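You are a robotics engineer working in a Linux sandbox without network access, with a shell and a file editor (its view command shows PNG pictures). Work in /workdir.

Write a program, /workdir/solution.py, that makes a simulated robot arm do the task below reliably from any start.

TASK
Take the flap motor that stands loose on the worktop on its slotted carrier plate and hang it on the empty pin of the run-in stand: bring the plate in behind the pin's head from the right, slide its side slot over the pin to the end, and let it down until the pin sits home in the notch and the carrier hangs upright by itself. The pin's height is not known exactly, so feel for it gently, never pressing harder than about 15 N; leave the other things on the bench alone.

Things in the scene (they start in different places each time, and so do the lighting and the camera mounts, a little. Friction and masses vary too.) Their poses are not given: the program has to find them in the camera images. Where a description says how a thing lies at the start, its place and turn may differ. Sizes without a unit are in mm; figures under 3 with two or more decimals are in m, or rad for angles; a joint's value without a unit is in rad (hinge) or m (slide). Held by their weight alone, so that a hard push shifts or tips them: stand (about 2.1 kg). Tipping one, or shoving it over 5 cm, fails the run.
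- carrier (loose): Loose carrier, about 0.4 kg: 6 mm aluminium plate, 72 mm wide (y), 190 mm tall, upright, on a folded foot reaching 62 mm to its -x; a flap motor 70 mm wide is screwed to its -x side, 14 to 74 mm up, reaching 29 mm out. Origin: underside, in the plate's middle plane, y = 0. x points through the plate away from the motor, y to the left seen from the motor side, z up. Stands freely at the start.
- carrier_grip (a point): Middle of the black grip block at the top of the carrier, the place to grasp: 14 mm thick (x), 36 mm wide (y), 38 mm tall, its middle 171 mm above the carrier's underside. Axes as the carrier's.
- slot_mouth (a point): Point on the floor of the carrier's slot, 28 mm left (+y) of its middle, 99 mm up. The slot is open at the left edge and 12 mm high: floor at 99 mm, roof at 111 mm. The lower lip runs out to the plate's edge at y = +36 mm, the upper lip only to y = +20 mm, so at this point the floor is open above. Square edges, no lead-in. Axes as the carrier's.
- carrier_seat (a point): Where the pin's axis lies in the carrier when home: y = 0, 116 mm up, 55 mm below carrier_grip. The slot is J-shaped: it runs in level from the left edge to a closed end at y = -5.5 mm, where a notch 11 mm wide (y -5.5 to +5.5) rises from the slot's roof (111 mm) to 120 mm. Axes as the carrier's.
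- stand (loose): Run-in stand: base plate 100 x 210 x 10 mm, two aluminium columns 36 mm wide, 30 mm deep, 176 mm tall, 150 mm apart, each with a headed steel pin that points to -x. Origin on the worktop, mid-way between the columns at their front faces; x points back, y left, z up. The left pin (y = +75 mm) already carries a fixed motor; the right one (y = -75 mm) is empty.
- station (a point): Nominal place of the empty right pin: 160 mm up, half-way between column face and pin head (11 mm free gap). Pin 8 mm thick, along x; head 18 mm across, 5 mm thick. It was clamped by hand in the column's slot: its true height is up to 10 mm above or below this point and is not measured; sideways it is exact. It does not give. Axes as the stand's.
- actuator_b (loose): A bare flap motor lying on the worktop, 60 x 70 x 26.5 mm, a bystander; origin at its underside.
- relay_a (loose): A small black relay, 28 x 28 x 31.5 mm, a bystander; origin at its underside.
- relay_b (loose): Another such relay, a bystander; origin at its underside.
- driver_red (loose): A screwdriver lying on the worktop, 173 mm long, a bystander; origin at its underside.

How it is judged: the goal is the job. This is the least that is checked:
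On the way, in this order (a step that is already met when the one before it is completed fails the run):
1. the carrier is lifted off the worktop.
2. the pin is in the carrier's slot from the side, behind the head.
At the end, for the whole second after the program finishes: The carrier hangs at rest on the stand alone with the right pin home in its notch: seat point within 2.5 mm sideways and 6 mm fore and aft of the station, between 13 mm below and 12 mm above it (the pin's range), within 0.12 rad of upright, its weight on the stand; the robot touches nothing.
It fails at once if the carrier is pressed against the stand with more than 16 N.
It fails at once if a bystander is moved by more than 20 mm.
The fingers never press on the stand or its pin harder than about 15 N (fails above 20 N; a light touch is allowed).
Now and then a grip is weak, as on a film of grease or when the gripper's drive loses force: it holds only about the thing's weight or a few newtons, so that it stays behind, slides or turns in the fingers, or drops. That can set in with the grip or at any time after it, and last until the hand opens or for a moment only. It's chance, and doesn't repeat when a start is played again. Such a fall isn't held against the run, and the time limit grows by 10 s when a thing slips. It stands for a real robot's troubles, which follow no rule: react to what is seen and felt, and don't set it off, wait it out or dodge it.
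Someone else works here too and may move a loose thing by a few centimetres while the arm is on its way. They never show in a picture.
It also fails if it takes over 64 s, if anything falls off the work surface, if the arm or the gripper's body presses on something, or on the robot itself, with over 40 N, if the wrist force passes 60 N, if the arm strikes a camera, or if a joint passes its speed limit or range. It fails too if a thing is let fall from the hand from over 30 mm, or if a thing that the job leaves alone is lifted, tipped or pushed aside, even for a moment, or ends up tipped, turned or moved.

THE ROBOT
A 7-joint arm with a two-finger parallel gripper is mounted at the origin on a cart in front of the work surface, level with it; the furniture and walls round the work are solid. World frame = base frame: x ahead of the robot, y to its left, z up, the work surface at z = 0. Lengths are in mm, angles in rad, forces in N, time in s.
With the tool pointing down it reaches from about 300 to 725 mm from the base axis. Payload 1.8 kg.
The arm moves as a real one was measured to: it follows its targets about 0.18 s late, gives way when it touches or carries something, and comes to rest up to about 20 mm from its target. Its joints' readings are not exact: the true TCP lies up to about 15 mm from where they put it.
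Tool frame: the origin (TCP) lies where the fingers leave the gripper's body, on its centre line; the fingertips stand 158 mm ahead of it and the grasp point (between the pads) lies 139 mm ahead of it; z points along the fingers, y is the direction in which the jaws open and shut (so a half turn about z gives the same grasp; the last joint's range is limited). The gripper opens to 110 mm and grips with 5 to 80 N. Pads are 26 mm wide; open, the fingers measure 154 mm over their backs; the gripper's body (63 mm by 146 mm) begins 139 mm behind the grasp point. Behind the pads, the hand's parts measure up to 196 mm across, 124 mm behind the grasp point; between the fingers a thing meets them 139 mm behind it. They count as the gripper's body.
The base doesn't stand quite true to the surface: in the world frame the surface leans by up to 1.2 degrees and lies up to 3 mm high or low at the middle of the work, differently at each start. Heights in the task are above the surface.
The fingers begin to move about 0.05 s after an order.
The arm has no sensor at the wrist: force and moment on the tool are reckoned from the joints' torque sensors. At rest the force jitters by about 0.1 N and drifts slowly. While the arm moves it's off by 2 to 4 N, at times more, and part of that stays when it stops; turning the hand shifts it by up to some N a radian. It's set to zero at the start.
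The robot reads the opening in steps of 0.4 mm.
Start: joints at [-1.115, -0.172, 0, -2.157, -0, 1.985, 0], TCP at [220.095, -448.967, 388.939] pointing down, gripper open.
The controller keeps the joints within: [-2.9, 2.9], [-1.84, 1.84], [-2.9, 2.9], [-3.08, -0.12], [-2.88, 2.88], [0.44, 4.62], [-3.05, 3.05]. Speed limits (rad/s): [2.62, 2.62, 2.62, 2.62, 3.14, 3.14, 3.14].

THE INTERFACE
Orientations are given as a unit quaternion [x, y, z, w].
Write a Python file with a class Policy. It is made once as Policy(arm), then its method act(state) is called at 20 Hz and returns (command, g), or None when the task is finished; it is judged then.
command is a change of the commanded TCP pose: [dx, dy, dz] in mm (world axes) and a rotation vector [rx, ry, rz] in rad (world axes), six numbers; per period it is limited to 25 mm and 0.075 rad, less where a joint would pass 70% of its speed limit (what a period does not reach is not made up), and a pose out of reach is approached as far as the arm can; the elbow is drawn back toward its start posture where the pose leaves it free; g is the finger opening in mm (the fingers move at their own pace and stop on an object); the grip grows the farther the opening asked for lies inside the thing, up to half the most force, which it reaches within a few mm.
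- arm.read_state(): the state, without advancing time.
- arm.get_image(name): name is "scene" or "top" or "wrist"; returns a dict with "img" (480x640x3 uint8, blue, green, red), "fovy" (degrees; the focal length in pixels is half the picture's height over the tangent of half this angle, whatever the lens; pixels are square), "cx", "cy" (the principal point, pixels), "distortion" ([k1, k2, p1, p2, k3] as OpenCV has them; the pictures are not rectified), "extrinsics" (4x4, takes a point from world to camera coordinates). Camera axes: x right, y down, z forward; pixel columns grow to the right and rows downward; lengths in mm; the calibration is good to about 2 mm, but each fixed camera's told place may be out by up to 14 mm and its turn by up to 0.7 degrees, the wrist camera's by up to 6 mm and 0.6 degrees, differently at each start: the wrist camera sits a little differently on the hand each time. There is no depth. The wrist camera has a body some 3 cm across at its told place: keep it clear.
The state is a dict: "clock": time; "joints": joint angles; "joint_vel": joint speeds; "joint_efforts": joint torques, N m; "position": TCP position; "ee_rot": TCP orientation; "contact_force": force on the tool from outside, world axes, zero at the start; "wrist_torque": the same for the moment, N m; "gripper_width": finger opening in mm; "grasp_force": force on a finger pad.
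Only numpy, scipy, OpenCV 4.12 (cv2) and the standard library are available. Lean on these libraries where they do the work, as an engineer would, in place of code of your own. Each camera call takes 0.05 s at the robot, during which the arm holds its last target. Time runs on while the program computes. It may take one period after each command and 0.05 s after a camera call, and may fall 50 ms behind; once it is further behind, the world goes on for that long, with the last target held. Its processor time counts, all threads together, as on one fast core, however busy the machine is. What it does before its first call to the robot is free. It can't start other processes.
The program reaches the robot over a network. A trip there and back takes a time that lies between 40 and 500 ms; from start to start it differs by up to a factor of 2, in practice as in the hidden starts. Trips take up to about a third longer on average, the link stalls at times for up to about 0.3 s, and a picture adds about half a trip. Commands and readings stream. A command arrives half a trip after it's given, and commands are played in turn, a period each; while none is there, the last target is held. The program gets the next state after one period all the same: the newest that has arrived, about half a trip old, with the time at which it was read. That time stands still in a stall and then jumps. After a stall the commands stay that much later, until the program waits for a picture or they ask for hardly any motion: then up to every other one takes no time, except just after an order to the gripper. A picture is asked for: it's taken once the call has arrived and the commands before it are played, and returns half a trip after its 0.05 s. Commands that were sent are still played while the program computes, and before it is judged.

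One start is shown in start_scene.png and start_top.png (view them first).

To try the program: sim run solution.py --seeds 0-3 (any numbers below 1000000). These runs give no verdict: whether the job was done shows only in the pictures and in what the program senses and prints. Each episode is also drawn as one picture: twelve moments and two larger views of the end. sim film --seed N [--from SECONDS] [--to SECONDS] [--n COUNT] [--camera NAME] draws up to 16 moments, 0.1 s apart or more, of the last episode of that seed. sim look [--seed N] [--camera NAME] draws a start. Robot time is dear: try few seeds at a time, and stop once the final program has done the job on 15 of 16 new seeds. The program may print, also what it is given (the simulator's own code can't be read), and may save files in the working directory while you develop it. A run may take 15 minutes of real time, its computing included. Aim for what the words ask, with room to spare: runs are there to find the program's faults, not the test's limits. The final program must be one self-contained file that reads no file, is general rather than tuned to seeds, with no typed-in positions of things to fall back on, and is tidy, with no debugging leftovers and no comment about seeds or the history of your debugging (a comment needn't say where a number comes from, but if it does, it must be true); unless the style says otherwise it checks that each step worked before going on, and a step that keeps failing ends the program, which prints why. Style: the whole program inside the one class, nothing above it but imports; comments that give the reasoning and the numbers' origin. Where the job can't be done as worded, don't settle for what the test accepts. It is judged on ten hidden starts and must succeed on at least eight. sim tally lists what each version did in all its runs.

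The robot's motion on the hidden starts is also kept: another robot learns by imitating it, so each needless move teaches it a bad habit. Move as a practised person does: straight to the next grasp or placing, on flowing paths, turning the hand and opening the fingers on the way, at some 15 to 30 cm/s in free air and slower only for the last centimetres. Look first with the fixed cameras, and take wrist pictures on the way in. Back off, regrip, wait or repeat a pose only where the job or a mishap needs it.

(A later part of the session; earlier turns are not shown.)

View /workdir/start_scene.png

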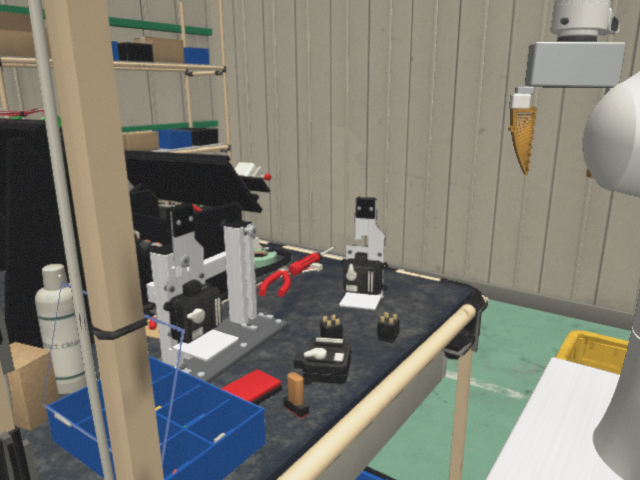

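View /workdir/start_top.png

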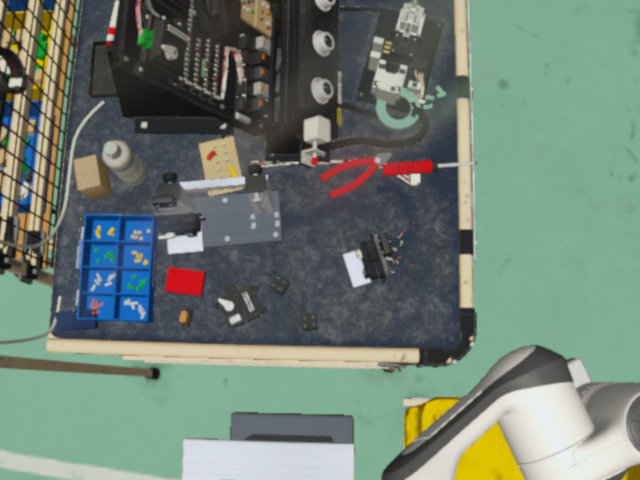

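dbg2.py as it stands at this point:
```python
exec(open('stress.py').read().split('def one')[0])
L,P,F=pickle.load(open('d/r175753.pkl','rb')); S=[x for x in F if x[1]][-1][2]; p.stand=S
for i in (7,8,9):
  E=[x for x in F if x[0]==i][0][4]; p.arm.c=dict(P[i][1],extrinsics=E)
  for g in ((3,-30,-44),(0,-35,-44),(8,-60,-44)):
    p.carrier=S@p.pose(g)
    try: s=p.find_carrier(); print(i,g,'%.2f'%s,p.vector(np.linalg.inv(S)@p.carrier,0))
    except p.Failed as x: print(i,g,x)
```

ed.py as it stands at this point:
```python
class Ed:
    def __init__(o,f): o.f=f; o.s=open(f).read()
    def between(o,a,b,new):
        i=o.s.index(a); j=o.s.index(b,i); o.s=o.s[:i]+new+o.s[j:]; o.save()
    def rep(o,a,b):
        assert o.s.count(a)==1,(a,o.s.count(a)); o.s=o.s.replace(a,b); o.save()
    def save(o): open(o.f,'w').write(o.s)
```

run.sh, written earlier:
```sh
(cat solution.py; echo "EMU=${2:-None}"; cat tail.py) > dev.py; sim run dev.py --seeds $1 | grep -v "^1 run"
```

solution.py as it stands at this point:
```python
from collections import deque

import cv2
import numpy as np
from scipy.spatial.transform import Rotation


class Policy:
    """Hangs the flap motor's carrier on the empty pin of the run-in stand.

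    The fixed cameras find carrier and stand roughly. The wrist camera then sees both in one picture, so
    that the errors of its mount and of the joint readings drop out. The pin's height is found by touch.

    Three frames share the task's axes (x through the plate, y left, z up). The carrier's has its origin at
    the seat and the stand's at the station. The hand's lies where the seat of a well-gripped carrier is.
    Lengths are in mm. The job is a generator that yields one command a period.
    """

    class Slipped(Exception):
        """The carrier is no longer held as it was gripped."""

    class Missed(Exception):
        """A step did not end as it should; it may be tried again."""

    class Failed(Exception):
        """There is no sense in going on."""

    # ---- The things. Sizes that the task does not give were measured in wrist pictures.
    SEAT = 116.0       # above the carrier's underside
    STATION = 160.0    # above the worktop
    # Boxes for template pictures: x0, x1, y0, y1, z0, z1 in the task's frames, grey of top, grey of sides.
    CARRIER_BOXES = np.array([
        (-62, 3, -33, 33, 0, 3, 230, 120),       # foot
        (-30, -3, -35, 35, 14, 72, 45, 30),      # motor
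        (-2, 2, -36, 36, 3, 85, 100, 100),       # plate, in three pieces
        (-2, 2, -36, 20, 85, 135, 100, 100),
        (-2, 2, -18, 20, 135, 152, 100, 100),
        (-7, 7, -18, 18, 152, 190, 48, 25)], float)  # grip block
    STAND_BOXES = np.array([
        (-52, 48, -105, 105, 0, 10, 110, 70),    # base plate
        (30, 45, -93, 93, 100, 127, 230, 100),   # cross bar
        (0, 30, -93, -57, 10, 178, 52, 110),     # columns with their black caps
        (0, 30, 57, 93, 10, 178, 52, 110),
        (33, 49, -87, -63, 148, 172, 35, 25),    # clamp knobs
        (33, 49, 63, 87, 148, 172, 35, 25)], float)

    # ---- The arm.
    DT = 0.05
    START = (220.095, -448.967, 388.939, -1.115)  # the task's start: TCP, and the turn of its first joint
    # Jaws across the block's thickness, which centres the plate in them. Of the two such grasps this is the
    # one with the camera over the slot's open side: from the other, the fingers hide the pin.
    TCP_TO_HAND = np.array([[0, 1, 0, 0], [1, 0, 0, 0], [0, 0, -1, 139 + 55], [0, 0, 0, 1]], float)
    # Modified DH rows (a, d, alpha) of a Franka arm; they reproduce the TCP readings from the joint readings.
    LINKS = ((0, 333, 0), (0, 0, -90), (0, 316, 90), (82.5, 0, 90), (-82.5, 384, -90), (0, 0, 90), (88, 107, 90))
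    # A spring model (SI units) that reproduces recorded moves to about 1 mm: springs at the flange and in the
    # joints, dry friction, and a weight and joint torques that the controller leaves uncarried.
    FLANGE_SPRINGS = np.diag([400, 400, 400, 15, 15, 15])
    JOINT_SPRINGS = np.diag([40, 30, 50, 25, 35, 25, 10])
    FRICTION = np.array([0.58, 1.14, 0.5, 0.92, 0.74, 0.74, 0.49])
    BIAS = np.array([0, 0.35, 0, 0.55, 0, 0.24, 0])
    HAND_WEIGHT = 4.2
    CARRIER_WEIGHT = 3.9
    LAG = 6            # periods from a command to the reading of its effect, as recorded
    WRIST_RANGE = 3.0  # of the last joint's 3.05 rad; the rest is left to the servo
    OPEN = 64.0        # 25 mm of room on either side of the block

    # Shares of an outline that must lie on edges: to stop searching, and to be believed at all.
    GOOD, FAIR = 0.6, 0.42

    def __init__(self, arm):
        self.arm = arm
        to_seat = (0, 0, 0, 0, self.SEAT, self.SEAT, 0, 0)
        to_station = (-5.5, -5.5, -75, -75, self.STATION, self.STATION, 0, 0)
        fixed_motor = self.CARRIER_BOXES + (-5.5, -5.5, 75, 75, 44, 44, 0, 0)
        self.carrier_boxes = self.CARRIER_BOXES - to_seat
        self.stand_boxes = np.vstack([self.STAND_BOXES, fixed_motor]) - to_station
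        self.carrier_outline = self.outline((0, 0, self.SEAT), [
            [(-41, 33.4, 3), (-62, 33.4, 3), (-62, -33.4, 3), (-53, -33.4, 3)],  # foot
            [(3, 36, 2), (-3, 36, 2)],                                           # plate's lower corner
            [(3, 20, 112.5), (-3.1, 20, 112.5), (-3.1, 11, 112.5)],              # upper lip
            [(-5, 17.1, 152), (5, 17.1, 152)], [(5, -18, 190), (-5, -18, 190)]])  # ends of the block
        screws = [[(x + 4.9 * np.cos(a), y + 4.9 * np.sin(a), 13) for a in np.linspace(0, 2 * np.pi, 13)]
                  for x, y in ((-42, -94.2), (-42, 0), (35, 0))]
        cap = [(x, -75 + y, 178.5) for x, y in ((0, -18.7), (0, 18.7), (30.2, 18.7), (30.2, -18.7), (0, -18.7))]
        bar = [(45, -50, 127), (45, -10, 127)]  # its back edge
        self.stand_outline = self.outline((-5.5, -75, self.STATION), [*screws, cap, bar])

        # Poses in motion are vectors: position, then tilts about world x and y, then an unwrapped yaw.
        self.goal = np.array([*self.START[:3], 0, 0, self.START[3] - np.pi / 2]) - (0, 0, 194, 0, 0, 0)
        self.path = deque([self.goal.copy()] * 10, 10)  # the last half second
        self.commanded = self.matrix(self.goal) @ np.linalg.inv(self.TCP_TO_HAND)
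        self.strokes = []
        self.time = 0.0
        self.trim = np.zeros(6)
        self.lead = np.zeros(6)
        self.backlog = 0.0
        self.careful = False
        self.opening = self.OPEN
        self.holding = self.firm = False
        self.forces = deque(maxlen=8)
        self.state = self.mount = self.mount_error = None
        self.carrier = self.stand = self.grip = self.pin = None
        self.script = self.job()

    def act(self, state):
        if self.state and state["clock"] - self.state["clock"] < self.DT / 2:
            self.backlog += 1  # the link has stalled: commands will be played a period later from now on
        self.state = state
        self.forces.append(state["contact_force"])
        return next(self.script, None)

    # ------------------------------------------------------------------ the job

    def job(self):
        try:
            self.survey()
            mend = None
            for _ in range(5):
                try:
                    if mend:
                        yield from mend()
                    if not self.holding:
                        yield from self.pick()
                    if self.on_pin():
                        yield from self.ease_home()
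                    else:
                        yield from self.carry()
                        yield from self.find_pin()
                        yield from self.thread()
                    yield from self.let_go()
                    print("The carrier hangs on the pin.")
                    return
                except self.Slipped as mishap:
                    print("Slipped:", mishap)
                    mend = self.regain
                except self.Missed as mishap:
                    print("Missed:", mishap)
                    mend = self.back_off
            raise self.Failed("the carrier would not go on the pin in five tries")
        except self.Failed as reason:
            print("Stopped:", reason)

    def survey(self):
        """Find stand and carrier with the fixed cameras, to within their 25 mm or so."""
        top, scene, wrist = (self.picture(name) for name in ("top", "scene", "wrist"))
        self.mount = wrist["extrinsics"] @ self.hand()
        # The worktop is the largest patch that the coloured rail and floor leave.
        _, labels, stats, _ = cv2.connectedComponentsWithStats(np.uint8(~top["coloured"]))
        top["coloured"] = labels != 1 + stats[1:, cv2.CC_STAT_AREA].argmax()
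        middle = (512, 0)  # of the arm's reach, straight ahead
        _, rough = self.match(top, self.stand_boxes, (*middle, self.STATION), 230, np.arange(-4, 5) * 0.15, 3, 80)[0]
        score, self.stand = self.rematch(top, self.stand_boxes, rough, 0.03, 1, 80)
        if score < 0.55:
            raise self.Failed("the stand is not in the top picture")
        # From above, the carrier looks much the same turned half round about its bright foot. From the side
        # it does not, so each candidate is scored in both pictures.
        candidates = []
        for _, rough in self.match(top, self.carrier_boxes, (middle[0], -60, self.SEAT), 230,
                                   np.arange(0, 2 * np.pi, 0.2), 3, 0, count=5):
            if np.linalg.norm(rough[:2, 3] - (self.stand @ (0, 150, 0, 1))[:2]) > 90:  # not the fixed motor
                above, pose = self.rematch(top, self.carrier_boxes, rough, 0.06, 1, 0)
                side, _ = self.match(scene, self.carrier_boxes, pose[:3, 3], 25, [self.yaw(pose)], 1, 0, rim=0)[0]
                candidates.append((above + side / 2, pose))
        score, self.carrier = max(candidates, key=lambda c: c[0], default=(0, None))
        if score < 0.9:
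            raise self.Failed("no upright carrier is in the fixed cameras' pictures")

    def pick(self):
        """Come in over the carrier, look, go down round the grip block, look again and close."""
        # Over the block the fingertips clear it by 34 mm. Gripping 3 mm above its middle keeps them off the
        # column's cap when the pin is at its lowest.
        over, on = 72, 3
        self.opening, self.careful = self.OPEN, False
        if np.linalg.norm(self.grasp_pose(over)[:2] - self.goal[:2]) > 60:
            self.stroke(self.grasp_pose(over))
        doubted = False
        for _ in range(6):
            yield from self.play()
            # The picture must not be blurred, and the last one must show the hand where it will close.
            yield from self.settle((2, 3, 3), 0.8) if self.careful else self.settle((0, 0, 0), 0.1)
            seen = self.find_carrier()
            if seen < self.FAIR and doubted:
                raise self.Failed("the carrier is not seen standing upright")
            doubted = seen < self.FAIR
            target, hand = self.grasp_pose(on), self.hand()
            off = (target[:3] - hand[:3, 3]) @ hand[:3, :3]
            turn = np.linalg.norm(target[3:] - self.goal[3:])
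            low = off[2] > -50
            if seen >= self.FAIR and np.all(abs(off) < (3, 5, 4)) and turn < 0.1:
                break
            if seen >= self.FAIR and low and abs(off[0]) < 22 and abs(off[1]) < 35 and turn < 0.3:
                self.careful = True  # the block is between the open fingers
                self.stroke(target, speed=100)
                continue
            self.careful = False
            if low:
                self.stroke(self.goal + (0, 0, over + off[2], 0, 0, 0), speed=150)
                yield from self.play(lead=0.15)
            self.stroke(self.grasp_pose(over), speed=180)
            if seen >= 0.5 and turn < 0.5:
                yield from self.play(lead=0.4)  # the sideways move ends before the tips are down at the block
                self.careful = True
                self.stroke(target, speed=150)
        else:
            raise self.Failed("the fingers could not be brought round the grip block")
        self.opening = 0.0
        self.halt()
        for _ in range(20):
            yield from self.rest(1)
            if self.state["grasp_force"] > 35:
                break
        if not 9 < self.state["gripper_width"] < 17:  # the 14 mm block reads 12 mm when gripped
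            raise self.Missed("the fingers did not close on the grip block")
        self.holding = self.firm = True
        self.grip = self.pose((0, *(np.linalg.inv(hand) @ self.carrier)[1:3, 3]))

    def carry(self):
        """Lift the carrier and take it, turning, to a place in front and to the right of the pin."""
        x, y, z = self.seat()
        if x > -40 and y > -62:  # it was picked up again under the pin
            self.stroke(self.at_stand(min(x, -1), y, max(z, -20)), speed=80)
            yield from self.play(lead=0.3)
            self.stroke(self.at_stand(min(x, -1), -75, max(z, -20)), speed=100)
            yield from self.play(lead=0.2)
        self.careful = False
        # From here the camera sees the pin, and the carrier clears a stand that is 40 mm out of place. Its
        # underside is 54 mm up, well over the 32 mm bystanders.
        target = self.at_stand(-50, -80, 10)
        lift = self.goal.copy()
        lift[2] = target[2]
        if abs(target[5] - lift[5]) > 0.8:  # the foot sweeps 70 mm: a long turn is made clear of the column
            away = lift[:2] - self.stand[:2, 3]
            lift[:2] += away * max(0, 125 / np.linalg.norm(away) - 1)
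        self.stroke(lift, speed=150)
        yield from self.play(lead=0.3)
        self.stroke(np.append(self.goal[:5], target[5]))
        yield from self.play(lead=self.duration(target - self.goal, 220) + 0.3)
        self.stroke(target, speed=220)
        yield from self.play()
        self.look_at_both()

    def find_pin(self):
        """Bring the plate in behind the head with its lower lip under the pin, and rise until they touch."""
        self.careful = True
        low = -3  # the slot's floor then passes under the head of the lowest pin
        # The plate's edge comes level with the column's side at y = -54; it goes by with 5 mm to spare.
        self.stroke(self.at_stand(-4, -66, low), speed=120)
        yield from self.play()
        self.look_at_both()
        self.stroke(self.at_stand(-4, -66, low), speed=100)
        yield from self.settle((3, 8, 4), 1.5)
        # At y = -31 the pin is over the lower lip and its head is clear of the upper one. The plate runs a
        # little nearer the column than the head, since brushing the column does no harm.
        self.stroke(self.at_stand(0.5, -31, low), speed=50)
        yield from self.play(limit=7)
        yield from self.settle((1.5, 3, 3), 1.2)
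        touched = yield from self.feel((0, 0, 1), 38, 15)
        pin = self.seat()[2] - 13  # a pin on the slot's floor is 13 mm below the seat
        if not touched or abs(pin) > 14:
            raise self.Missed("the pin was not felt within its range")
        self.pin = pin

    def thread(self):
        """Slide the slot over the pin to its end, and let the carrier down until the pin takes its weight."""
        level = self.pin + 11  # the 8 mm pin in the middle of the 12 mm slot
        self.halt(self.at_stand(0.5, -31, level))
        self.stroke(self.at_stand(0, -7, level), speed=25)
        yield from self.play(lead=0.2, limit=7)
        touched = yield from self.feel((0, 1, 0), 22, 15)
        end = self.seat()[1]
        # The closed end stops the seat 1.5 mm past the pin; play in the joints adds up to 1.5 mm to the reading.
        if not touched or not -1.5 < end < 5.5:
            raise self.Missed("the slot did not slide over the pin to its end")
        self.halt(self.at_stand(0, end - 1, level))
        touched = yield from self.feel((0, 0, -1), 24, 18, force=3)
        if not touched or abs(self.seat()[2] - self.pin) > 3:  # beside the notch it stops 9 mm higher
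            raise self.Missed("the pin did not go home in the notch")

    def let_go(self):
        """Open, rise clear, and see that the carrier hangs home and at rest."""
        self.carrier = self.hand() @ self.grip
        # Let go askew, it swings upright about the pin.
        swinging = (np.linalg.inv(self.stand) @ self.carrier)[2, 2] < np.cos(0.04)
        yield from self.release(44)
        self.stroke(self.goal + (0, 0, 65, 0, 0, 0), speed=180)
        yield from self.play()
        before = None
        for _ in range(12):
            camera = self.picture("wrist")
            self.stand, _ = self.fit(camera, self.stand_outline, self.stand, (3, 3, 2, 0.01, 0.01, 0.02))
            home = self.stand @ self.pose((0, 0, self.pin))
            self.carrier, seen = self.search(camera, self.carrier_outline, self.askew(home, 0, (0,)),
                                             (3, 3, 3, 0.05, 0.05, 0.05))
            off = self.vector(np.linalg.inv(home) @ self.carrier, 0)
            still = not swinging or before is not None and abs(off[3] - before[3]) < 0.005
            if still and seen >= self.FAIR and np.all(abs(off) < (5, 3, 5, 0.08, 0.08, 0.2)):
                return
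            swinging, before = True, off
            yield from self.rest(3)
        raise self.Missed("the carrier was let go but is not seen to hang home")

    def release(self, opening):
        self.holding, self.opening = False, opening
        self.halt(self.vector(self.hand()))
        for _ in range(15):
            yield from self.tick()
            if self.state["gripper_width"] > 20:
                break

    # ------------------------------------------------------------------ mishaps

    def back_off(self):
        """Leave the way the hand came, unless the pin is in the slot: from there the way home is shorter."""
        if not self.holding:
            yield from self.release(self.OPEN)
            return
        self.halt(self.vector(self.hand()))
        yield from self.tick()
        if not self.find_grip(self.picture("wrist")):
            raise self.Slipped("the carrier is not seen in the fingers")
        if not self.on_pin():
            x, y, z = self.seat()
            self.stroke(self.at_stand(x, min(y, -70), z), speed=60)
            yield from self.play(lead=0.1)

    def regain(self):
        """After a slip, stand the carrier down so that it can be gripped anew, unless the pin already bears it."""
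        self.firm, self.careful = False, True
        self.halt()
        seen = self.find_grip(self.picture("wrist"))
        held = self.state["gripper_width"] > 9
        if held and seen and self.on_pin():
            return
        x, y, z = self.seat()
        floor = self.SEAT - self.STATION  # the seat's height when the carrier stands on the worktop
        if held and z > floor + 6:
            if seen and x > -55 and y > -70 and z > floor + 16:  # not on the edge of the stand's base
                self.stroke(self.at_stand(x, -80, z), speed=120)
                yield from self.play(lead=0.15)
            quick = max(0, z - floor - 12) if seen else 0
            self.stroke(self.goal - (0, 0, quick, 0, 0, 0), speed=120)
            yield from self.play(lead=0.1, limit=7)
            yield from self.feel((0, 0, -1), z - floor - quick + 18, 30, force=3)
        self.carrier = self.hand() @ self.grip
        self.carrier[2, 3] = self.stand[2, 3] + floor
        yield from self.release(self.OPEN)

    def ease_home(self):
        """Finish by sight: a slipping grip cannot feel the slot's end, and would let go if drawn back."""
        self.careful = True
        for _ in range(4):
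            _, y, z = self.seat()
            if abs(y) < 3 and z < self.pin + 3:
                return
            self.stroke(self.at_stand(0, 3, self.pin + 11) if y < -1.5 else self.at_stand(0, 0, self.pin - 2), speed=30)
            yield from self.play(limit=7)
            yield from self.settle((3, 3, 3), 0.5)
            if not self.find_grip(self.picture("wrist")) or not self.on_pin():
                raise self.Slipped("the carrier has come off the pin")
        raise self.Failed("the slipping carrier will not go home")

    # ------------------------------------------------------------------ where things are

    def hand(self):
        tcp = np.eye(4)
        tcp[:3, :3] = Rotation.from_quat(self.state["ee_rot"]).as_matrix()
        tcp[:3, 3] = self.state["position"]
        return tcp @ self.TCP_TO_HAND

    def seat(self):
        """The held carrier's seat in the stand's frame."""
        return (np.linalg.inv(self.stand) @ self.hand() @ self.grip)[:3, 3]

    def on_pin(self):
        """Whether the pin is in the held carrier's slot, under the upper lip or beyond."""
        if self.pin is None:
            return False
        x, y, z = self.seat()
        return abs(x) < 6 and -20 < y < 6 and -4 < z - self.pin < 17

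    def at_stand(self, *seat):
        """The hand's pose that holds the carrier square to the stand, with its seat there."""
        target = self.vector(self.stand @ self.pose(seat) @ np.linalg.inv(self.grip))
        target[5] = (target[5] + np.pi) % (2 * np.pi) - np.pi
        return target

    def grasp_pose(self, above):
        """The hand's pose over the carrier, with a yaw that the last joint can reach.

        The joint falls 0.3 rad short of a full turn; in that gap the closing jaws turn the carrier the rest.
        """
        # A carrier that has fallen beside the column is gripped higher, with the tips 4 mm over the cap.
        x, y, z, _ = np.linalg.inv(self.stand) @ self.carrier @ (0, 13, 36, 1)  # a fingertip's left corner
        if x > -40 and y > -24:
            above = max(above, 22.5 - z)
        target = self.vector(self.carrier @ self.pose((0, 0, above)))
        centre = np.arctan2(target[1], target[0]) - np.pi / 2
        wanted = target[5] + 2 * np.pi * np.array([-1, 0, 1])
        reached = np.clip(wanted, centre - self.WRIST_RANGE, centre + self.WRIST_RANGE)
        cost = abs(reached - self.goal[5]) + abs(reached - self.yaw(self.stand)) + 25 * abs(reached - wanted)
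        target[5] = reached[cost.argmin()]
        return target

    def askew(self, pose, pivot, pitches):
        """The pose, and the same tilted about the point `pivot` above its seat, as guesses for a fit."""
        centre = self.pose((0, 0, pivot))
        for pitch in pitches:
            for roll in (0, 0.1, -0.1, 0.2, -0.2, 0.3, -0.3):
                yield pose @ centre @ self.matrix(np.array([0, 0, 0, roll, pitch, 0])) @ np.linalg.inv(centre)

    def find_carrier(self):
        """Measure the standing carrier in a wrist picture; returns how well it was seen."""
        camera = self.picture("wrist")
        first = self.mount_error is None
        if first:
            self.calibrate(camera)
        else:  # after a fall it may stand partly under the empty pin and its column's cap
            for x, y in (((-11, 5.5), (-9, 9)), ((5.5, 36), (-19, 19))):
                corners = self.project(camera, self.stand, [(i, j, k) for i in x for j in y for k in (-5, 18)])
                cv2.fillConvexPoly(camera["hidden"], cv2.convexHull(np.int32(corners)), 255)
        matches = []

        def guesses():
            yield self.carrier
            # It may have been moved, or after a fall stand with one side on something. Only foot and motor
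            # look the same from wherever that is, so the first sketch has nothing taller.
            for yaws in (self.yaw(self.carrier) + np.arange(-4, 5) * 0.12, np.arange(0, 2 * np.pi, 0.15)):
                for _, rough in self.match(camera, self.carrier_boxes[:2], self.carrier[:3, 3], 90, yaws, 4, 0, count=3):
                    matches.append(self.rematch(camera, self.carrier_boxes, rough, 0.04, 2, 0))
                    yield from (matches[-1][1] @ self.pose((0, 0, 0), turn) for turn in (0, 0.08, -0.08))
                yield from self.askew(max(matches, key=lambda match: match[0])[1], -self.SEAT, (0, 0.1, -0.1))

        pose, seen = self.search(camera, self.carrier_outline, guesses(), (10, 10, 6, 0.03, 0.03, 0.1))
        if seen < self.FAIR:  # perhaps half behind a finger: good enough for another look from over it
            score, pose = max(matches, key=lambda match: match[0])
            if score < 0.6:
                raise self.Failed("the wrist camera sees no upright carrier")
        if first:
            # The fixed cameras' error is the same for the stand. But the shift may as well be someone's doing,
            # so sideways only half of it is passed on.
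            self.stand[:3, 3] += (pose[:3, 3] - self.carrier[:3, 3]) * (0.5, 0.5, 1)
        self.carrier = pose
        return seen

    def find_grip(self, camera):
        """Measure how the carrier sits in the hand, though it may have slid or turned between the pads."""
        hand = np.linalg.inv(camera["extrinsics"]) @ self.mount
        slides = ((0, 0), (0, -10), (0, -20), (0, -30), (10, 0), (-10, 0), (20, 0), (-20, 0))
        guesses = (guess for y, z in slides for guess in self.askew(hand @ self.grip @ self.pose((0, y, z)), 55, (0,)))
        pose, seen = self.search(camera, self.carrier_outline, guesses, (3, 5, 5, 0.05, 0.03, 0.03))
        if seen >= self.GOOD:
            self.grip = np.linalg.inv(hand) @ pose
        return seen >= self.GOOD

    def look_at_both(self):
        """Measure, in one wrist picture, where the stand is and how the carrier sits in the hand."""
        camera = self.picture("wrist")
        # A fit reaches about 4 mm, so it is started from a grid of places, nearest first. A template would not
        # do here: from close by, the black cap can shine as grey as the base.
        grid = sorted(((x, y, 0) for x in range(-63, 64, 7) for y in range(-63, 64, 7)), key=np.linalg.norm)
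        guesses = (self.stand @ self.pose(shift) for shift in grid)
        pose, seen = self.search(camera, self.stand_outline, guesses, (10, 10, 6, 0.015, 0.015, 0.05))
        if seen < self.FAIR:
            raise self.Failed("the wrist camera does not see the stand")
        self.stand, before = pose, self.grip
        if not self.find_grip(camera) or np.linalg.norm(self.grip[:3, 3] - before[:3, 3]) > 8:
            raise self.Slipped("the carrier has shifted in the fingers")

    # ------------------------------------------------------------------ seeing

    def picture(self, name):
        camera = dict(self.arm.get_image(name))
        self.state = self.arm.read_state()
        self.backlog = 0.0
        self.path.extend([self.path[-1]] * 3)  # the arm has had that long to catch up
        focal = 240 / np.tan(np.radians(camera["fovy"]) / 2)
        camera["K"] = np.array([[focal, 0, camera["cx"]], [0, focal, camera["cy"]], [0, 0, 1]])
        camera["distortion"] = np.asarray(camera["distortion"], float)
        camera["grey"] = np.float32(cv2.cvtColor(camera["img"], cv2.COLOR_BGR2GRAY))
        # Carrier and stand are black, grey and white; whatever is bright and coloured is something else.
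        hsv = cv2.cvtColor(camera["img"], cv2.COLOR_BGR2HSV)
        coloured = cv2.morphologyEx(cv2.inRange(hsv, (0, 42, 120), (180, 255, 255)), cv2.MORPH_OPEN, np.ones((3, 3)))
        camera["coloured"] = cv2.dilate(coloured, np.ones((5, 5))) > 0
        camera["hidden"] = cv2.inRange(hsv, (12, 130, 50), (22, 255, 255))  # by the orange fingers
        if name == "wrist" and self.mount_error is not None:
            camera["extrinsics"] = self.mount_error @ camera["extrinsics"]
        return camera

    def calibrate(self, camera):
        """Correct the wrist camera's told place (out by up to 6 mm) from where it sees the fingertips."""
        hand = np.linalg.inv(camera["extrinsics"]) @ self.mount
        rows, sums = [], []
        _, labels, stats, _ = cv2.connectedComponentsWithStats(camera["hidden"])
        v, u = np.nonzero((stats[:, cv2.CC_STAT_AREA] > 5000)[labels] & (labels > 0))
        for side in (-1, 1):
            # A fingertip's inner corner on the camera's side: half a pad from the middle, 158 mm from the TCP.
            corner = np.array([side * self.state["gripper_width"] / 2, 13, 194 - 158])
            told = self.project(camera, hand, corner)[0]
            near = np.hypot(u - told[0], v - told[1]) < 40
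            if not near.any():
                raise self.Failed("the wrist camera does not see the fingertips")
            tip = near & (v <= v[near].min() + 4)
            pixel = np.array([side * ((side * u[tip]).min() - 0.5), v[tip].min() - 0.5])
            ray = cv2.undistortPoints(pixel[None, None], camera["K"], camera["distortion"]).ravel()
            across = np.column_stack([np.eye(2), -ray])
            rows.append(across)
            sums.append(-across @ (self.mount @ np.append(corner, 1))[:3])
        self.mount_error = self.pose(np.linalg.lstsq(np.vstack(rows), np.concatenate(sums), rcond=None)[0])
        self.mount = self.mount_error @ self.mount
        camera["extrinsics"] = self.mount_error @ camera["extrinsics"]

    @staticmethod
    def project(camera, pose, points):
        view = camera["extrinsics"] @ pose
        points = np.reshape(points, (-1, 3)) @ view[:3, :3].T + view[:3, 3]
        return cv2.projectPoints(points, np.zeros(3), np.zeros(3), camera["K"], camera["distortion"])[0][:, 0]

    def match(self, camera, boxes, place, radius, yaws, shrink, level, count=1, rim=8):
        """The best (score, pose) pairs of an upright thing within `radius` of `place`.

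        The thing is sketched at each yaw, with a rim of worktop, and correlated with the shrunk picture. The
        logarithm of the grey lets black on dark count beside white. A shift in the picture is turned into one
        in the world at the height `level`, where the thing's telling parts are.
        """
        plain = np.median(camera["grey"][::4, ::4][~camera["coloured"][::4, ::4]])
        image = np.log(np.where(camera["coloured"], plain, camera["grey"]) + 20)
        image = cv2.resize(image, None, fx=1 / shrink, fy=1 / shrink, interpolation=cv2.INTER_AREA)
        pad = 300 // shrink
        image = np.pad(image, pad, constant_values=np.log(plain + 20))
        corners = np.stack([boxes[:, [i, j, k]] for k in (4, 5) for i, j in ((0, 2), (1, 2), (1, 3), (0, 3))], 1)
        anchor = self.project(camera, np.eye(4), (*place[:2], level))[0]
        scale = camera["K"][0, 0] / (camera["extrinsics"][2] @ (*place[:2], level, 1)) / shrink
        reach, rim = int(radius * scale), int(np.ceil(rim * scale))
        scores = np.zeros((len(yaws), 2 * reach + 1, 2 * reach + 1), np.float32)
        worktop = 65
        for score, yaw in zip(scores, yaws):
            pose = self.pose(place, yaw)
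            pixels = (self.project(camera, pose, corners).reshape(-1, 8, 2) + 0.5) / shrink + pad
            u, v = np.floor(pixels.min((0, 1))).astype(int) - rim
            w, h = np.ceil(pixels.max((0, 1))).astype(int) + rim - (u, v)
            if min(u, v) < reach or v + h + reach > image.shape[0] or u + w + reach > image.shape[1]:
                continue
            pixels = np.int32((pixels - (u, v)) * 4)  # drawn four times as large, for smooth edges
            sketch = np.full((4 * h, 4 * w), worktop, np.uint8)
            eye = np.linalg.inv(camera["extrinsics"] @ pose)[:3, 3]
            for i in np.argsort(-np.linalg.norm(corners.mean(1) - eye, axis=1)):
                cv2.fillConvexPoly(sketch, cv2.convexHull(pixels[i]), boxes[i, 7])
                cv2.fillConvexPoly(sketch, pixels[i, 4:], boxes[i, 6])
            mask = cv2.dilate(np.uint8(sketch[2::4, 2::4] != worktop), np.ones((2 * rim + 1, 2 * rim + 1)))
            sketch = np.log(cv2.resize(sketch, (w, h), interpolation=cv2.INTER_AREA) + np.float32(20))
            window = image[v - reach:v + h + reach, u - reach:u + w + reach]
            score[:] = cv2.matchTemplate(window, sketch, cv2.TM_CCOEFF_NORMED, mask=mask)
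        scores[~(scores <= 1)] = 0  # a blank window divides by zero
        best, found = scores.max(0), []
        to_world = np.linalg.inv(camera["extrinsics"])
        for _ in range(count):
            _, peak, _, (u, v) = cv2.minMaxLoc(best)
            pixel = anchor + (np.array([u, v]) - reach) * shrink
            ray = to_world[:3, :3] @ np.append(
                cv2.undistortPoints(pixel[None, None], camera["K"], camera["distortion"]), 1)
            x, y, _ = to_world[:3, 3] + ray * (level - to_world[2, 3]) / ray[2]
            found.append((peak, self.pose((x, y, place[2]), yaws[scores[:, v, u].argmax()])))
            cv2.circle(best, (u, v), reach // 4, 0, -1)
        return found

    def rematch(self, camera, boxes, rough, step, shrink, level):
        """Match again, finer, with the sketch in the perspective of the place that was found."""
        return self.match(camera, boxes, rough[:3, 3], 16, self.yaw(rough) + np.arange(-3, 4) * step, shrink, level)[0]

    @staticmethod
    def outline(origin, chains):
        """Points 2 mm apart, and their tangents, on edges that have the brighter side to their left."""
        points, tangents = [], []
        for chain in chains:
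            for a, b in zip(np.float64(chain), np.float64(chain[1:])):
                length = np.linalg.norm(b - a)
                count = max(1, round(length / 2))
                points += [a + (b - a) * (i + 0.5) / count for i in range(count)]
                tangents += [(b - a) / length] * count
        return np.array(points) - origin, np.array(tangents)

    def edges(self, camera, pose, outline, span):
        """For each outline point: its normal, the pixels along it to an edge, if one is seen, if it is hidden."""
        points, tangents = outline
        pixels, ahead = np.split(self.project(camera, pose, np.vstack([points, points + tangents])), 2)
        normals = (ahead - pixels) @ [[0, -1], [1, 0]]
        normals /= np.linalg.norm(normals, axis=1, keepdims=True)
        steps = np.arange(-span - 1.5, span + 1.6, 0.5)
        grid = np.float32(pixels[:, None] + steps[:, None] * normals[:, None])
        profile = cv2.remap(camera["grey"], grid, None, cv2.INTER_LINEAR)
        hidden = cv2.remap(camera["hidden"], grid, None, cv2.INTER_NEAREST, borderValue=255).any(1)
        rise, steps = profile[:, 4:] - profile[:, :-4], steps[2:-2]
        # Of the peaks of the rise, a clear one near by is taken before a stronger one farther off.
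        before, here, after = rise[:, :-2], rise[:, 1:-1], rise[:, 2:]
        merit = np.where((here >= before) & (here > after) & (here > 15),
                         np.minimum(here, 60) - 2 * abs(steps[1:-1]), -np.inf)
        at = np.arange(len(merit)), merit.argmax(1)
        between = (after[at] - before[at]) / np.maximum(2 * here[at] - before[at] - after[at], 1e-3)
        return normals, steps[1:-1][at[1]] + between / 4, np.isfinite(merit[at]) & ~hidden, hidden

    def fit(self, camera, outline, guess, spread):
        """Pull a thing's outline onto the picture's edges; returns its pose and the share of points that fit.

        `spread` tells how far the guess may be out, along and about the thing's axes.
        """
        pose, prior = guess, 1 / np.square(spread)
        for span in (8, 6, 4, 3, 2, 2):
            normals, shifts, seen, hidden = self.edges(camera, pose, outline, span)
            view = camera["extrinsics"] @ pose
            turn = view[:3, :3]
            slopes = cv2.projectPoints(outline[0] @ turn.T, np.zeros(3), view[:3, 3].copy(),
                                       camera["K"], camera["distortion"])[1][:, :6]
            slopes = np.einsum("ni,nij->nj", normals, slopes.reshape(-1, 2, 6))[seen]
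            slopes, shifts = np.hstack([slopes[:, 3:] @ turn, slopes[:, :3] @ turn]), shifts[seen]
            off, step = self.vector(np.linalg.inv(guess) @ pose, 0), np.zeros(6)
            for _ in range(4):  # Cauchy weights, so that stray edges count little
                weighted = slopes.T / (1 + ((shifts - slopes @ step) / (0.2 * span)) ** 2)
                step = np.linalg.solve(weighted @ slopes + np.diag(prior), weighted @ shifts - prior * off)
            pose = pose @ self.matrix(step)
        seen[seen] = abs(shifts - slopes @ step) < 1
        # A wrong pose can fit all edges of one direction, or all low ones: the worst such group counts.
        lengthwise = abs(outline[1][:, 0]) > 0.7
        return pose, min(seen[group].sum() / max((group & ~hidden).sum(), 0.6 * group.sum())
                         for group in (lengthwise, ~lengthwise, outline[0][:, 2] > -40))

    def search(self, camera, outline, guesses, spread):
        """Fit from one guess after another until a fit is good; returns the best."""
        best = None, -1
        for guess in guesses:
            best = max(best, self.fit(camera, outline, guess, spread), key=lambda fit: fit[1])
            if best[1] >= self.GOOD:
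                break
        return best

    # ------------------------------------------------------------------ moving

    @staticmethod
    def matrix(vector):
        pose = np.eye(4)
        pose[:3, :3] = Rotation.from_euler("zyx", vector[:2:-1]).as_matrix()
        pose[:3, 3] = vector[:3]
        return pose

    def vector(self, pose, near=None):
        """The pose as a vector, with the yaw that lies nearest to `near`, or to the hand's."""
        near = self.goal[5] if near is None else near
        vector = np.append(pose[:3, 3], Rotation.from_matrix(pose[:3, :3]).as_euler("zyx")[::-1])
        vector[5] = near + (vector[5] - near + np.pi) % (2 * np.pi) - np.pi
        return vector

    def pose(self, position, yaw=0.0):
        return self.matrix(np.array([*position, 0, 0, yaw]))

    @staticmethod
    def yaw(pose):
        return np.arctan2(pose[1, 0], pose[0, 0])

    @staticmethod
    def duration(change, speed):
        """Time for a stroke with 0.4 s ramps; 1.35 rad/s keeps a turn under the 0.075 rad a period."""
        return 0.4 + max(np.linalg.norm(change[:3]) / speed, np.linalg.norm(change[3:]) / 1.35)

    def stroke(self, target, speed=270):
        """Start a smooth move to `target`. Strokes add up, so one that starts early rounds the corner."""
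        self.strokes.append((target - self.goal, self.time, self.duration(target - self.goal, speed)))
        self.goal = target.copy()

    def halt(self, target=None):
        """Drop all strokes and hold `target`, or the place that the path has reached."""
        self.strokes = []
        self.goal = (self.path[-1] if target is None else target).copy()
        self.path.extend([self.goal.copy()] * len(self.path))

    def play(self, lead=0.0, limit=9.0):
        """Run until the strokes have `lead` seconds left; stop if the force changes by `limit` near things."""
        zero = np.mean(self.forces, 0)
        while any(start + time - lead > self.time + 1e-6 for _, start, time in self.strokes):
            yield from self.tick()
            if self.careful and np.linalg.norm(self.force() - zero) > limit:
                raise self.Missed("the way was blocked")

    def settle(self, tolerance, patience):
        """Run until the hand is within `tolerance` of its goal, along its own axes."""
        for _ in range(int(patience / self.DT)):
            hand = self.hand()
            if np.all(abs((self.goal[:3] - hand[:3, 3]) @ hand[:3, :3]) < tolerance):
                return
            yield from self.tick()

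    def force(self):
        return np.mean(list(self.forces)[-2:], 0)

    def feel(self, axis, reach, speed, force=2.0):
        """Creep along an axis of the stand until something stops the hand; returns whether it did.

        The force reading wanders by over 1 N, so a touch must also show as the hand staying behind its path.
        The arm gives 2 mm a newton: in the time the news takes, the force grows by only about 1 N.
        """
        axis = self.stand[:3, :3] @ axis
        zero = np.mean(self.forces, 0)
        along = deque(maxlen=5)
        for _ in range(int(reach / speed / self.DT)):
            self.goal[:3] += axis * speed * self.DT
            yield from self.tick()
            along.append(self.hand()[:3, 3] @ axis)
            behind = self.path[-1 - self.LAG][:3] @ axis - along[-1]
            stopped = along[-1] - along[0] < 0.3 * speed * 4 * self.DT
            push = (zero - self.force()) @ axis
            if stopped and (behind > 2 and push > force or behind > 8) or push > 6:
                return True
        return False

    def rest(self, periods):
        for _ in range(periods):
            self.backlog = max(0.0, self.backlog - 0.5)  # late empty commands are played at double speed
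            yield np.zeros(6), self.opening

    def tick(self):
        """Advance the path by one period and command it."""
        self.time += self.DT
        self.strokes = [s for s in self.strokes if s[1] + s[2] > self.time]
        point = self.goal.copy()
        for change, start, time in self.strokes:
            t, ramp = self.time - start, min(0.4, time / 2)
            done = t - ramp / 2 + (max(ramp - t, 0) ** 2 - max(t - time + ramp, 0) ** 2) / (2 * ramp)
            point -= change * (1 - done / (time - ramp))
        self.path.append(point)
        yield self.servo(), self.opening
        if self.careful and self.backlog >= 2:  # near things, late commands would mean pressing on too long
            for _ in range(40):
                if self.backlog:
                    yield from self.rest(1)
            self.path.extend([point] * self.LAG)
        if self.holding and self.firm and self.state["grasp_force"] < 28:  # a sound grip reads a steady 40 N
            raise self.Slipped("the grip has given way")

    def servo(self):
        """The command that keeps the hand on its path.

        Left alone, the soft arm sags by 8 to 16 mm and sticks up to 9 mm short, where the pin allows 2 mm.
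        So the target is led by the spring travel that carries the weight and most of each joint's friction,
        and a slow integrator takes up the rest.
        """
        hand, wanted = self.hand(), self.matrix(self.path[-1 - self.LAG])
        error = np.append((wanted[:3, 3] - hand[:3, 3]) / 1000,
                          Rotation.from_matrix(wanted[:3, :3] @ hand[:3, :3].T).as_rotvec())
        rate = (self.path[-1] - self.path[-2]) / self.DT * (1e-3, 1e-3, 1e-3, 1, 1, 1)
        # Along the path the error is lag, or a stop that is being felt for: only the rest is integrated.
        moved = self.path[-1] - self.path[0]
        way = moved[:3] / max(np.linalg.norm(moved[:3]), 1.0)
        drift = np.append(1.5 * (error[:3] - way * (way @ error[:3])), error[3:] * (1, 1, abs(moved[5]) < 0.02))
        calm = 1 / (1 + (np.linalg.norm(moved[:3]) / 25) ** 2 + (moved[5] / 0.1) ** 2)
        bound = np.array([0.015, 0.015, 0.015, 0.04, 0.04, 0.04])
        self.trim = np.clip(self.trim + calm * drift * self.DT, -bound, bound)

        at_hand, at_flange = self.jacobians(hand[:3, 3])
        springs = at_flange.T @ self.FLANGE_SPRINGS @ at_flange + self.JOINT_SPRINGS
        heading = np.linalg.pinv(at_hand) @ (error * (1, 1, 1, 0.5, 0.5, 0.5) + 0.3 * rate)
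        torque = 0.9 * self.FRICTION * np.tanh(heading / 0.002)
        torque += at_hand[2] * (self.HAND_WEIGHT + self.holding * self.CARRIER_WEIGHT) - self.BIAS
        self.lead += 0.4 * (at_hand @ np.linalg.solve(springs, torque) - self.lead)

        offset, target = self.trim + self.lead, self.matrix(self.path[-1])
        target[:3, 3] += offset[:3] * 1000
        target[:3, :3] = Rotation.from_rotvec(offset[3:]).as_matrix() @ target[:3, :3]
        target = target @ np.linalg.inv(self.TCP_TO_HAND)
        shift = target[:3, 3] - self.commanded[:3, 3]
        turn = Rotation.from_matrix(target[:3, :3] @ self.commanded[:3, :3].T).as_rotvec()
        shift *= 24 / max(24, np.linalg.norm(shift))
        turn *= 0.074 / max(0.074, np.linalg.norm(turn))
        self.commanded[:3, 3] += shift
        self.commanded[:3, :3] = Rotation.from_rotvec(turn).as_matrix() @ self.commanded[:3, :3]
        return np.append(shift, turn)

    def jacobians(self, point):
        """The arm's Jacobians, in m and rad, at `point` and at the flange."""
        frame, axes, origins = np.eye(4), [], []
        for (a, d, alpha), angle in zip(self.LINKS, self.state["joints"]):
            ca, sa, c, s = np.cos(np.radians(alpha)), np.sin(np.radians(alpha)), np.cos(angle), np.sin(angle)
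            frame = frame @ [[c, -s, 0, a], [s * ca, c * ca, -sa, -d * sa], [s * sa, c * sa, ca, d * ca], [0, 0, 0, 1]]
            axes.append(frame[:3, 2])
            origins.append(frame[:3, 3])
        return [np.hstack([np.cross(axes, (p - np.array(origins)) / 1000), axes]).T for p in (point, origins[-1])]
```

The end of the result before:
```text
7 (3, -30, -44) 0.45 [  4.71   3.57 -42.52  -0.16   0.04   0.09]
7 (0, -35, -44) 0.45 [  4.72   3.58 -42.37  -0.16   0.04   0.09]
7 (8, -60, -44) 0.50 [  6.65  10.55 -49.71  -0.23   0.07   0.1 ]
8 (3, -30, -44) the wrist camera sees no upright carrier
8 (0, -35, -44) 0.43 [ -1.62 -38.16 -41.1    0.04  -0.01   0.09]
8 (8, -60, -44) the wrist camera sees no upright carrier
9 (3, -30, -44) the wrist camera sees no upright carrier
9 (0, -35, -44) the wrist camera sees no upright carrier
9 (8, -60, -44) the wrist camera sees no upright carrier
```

```bash
cd /workdir; cat >> dbg2.py <<'E'
out=[]
for i in (7,8):
  E=[x for x in F if x[0]==i][0][4]; p.arm.c=dict(P[i][1],extrinsics=E); c=p.picture('x'); res=[]
  for y in range(-60,-10,5):
    for x in (-5,0,5):
      for r in (0,.08,.16,.24):
        T,q=p.fit(c,p.carrier_outline,S@p.matrix(np.array([x,y,-36,r,0,.08])),(10,10,6,.03,.03,.1)); n,sh,ok,hid=p.edges(c,T,p.carrier_outline,2); res.append(((ok&(abs(sh)<1)).sum(),q,T))
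  res.sort(key=lambda r:-r[0]); 
  for r in res[:4]: print(i,r[0],'%.2f'%r[1],p.vector(np.linalg.inv(S)@r[2],0))
  T=res[0][2]; o=p.carrier_outline; n,sh,ok,hid=p.edges(c,T,o,2); ok&=abs(sh)<1; uv=p.project(c,T,o[0]); x0,y0=np.clip(((uv.max(0)+uv.min(0))/2).astype(int)-[80,115],0,[480,250]); im=zoom(c['img'],x0,y0,160,230,4,grid=0)
  for q,k,h in zip(uv,ok,hid): cv2.circle(im,tuple(np.int32((q-[x0,y0]+.5)*32)),12,(255,0,0) if h else (0,200,0) if k else (0,0,255),-1,cv2.LINE_AA,3)
  out.append(im)
cv2.imwrite('a.png',np.hstack(out))
E
python3 dbg2.py | tail -8
```

View /workdir/a.png

```text
7 52 0.50 [ -5.21 -25.32 -40.06   0.08  -0.04   0.05]
7 52 0.35 [  1.41 -11.57 -32.71  -0.03   0.     0.07]
7 51 0.54 [  2.59 -33.56 -38.57   0.15   0.02   0.03]
7 51 0.54 [  2.61 -33.52 -38.51   0.15   0.02   0.04]
8 62 0.76 [  2.97 -24.36 -21.89   0.15   0.01   0.07]
8 62 0.76 [  2.94 -24.41 -22.12   0.16   0.01   0.07]
8 54 0.57 [  1.52 -26.73 -32.81   0.18   0.02   0.06]
8 54 0.57 [  1.55 -26.7  -32.69   0.18   0.02   0.06]
```

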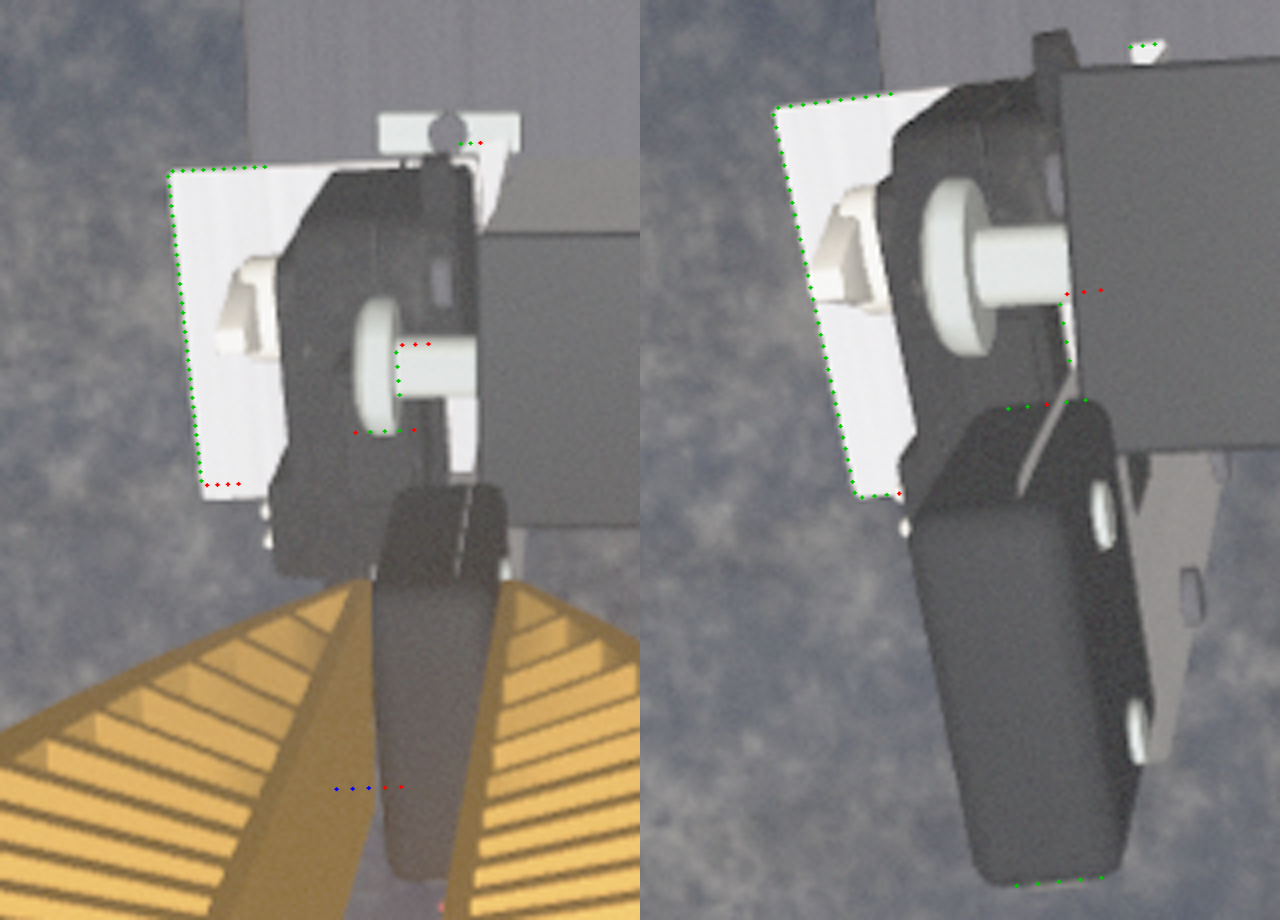

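```bash
cd /workdir; python3 - <<'E'
from ed import Ed
e=Ed('solution.py')
e.between("    def find_carrier","    def find_grip",'''    def find_carrier(self):
        """Measure the standing carrier in a wrist picture; returns how well it was seen."""
        camera = self.picture("wrist")
        first = self.mount_error is None
        if first:
            self.calibrate(camera)
        matches = []

        def guesses():
            yield self.carrier
            if self.fallen:  # it may have landed with one side on the stand's base
                for z in (10, 20, 0):
                    for y in (0, 7, -7, 14, -14):
                        yield from self.askew(self.carrier @ self.pose((0, y, z)), -self.SEAT)
            # It may have been moved. Only foot and motor look the same from wherever that is, so the first
            # sketch has nothing taller.
            low = self.carrier_boxes[:2]
            for yaws in (self.yaw(self.carrier) + np.arange(-4, 5) * 0.12, np.arange(0, 2 * np.pi, 0.15)):
                for _, rough in self.match(camera, low, self.carrier[:3, 3], 90, yaws, 4, 0, count=3):
                    matches.append(self.rematch(camera, self.carrier_boxes, rough, 0.04, 2, 0))
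                    yield from (matches[-1][1] @ self.pose((0, 0, 0), turn) for turn in (0, 0.08, -0.08))

        pose, seen = self.search(camera, self.carrier_outline, guesses(), (10, 10, 6, 0.03, 0.03, 0.1))
        if self.fallen and seen < self.GOOD:  # among so many guesses, one is bound to fit fairly
            return 0
        if seen < self.FAIR:  # perhaps half behind a finger: the sketch's place will do for another look
            score, pose = max(matches, key=lambda match: match[0])
            if score < 0.6:
                raise self.Failed("the wrist camera sees no upright carrier")
        if first:
            # The fixed cameras' error is the same for the stand. But the shift may as well be someone's doing,
            # so sideways only half of it is passed on.
            self.stand[:3, 3] += (pose[:3, 3] - self.carrier[:3, 3]) * (0.5, 0.5, 1)
        self.carrier = pose
        return seen

''')
e.between("    def askew","    def find_carrier",'''    def askew(self, pose, pivot):
        """The pose, and the same leaning sideways about the point `pivot` above its seat, as guesses for a fit."""
        for roll in (0, 0.08, -0.08, 0.16, -0.16, 0.25, -0.25):
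            yield pose @ self.matrix(np.array([0, 0, pivot, roll, 0, 0])) @ self.pose((0, 0, -pivot))

''')
e.rep("self.askew(home, 0, (0,))","self.askew(home, 0)"); e.rep(", 55, (0,)))",", 55))")
e.rep("self.holding = self.firm = False","self.holding = self.firm = self.fallen = False")
e.rep("        self.holding = self.firm = True\n","        self.holding, self.firm, self.fallen = True, True, False\n")
e.rep('''        self.carrier = self.hand() @ self.grip
        self.carrier[2, 3] = self.stand[2, 3] + floor
''','''        self.carrier, self.fallen = self.hand() @ self.grip, True
        self.carrier[2, 3] = self.stand[2, 3] + floor
''')
e.rep("camera[\"hidden\"] = cv2.inRange(hsv, (12, 130, 50), (22, 255, 255))  # by the orange fingers","camera[\"hidden\"] = cv2.inRange(hsv, (12, 130, 50), (22, 255, 255))  # orange")
e.s=e.s.replace('camera["hidden"]','camera["fingers"]'); e.save()
E
sed -i 's/p.stand=S$/p.stand=S; p.fallen=True/' dbg2.py; python3 dbg2.py | head -9; sh run.sh 18 "('y>-36 and z>4',14.8,.5)"; sh run.sh 19 "('x>-20 and y>-75',14.3,.5)"
```

```text
7 (3, -30, -44) 0.65 [  7.99  -4.57 -38.35  -0.1    0.06   0.07]
7 (0, -35, -44) 0.00 [  0. -35. -44.  -0.   0.   0.]
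7 (8, -60, -44) 0.00 [  8. -60. -44.  -0.   0.   0.]
8 (3, -30, -44) 0.76 [  2.95 -24.4  -22.01   0.15   0.01   0.07]
8 (0, -35, -44) 0.00 [  0. -35. -44.  -0.   0.   0.]
8 (8, -60, -44) 0.00 [  8. -60. -44.  -0.   0.   0.]
9 (3, -30, -44) 0.00 [  3. -30. -44.  -0.   0.   0.]
9 (0, -35, -44) 0.00 [  0. -35. -44.  -0.   0.   0.]
9 (8, -60, -44) 0.00 [  8. -60. -44.  -0.   0.   0.]
seed 18: ran (18.94 s, 1.67 s of it while the program computed)
  peaks (forces smoothed over 0.04 s; joint_speed as a share of its limit): {'wrist_N': 21.4, 'joint_speed': 0.48}; upsets: ['carrier was moved 35 mm at 5.2 s']
  printed:
    tag 175154
     0.53 survey stand [531.9  14.2 160. ] -0.15 carrier [ 508.4 -141.   116. ] 1.00
     4.45 mount [ 1.6  6.1 -3.7]
     4.45 carrier 0.88 [ 0. 88.] 2 moved [ -3.5 -22.4   0.6] 0.02 in hand [-24.   -7.7 -71.2  -2.7   1.1   3.1] cpu 0.07
    Missed: the way was blocked
     5.75 carrier 0.76 [11. 76.] 2 moved [33.6 16.5  1. ] -0.01 in hand [ 30.2 -14.5 -43.3   4.7   0.1  -1. ] cpu 0.06
     7.77 carrier 0.94 [94.] 1 moved [-1.4  3.4  0.1] -0.06 in hand [ 2.6  0.6 -0.6 -3.6 -0.2 -5.9] cpu 0.01
    10.10 both [ 2.  0.  6.  2. 93. 93.] stand moved [ 8.9 -9.6 -1.1 -0.5 -2.   1. ] grip [ 0.1  0.8 -1.  -3.7  0.8 -1.2] seat [-62.  -68.9  13.7]
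    11.21 both [100.  93.] stand moved [-0.6  1.1 -0.6 -0.1  0.1  0.3] grip [ 0.1  0.8 -1.  -3.8  0.8 -1.3] seat [ -5.5 -68.   -5.1]
    13.11 EMULATE ('y>-36 and z>4', 14.8, 0.5) [  0.7 -31.8   4.5]
    Slipped: the grip has given way
    13.53 grip True 15 0.83 [  0.4   0.2 -28.5  -4.2  -0.2   1.6] seat [  2.9 -29.2 -11.7]
    Missed: the way was blocked
    14.13 grip False 56 0.16 [  0.4   0.2 -28.5  -4.2  -0.2   1.6] seat [  3.9 -43.1  -5.8]
    Slipped: the carrier is not seen in the fingers
    14.44 grip False 56 0.22 [  0.4   0.2 -28.5  -4.2  -0.2   1.6] seat [  3.8 -34.1  -5.2]
    15.12 carrier 0.00 [ 0.  0. 10. 14.  6.  6.] 124 moved [0. 0. 0.] 0.00 in hand [ -1.   -1.3 -67.6  -4.2  -0.2   1.6] cpu 0.56
    17.05 carrier 0.00 [ 7.  0.  6. 30. 30. 33.] 124 moved [0. 0. 0.] 0.00 in hand [  2.4  -1.1 -67.5  -0.1  -1.    0.2] cpu 0.56
    Stopped: the carrier is not seen standing upright
    17.05 end [  3.1 -33.8 -44.3   0.1  -2.    3.3] [30. 33.]
seed 18 drawn, picture: /workdir/pics/film_48_18.png
seed 19: ran (27.69 s, 1.81 s of it while the program computed)
  peaks (forces smoothed over 0.04 s; joint_speed as a share of its limit): {'wrist_N': 8.28, 'joint_speed': 0.43}
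  printed:
    tag 179385
     0.55 survey stand [538.2  -6.9 160. ] -0.12 carrier [ 494.1 -169.5  116. ] 2.54
     3.04 mount [-2.5  2.6 -0.7]
     3.04 carrier 0.76 [13. 76.] 2 moved [-10.6 -29.4   0. ] -0.01 in hand [ -5.1  29.6 -72.6   0.    1.8  -1.9] cpu 0.05
     4.44 carrier 0.88 [88.] 1 moved [ 0.6  2.5 -2.3] 0.00 in hand [-0.6 -2.  -3.2 -0.1  0.9  0.7] cpu 0.01
     8.51 both [ 0.  2. 78. 85.] stand moved [  1.3 -14.4  -1.3   0.5  -1.4  -2.3] grip [ 0.1 -3.1 -3.2  0.2  0.7 -0. ] seat [-49.9 -66.4  14. ]
     9.30 EMULATE ('x>-20 and y>-75', 14.3, 0.5) [-17.6 -66.3   1.1]
     9.52 both [85. 85.] stand moved [ 0.8  0.5 -1.1  0.1  0.2 -0.3] grip [ 0.1 -3.2 -3.  -0.1  0.6  0.1] seat [ -6.6 -67.4  -3.6]
    Slipped: the grip has given way
     9.69 grip True 22 0.67 [  0.3   0.3 -38.4  -2.2   0.6  -2.2] seat [  1.8 -63.7 -33.6]
    10.76 feel (0, 0, -1) True from [  4.9 -63.8 -30.8] to [ -4.2 -63.5 -38.4] dF [-0.9  0.7  4.9]
    11.25 carrier 0.00 [ 0.  0. 53.  0.  0.  0.] 124 moved [0. 0. 0.] 0.00 in hand [  2.8   0.2 -42.8  -2.3   0.1  -2.2] cpu 0.61
    13.09 carrier 0.94 [94.] 1 moved [ 0.9 -4.9  0.9] -0.05 in hand [  6.6  -6.5 -69.7   1.7  -0.1  -4.8] cpu 0.01
    14.23 carrier 0.80 [80.] 1 moved [-0.2  1.6  0.6] 0.00 in hand [ 0.8  2.3  1.5  0.2 -0.9  0.3] cpu 0.01
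    14.95 carrier 0.76 [76.] 1 moved [0.2 0.1 0.8] -0.00 in hand [-1.3  1.5 -3.3  0.2  0.1  0.1] cpu 0.01
    16.51 both [ 0.  6.  0.  2.  0. 86.] stand moved [-1.  -0.7  0.6  0.   0.2 -0.3] grip [ 0.1  1.3 -3.9  0.1  0.5 -0. ] seat [-42.4 -79.9  10.1]
    18.49 both [89. 86.] stand moved [ 0.8  0.7 -0.5 -0.1 -0.2  0.3] grip [ 0.1  1.4 -3.9  0.3  0.4 -0.1] seat [ -6.5 -66.5  -4.9]
    21.09 feel (0, 0, 1) True from [  0.1 -32.   -1.8] to [  0.2 -31.1  11.9] dF [ 1.5 -0.1 -2.6]
    23.69 feel (0, 1, 0) True from [ -0.3 -13.4  10.3] to [-1.5  3.   9.1] dF [-2.2 -1.9  1.9]
    24.79 feel (0, 0, -1) True from [-1.5  3.   9.1] to [ 2.6  1.1 -1.4] dF [0.6 2.  3. ]
    The carrier hangs on the pin.
    26.36 end [ 2.9  0.8 -1.8 -0.2 -0.2 -0.1] [65. 88.]
seed 19 drawn, picture: /workdir/pics/film_49_19.png
```

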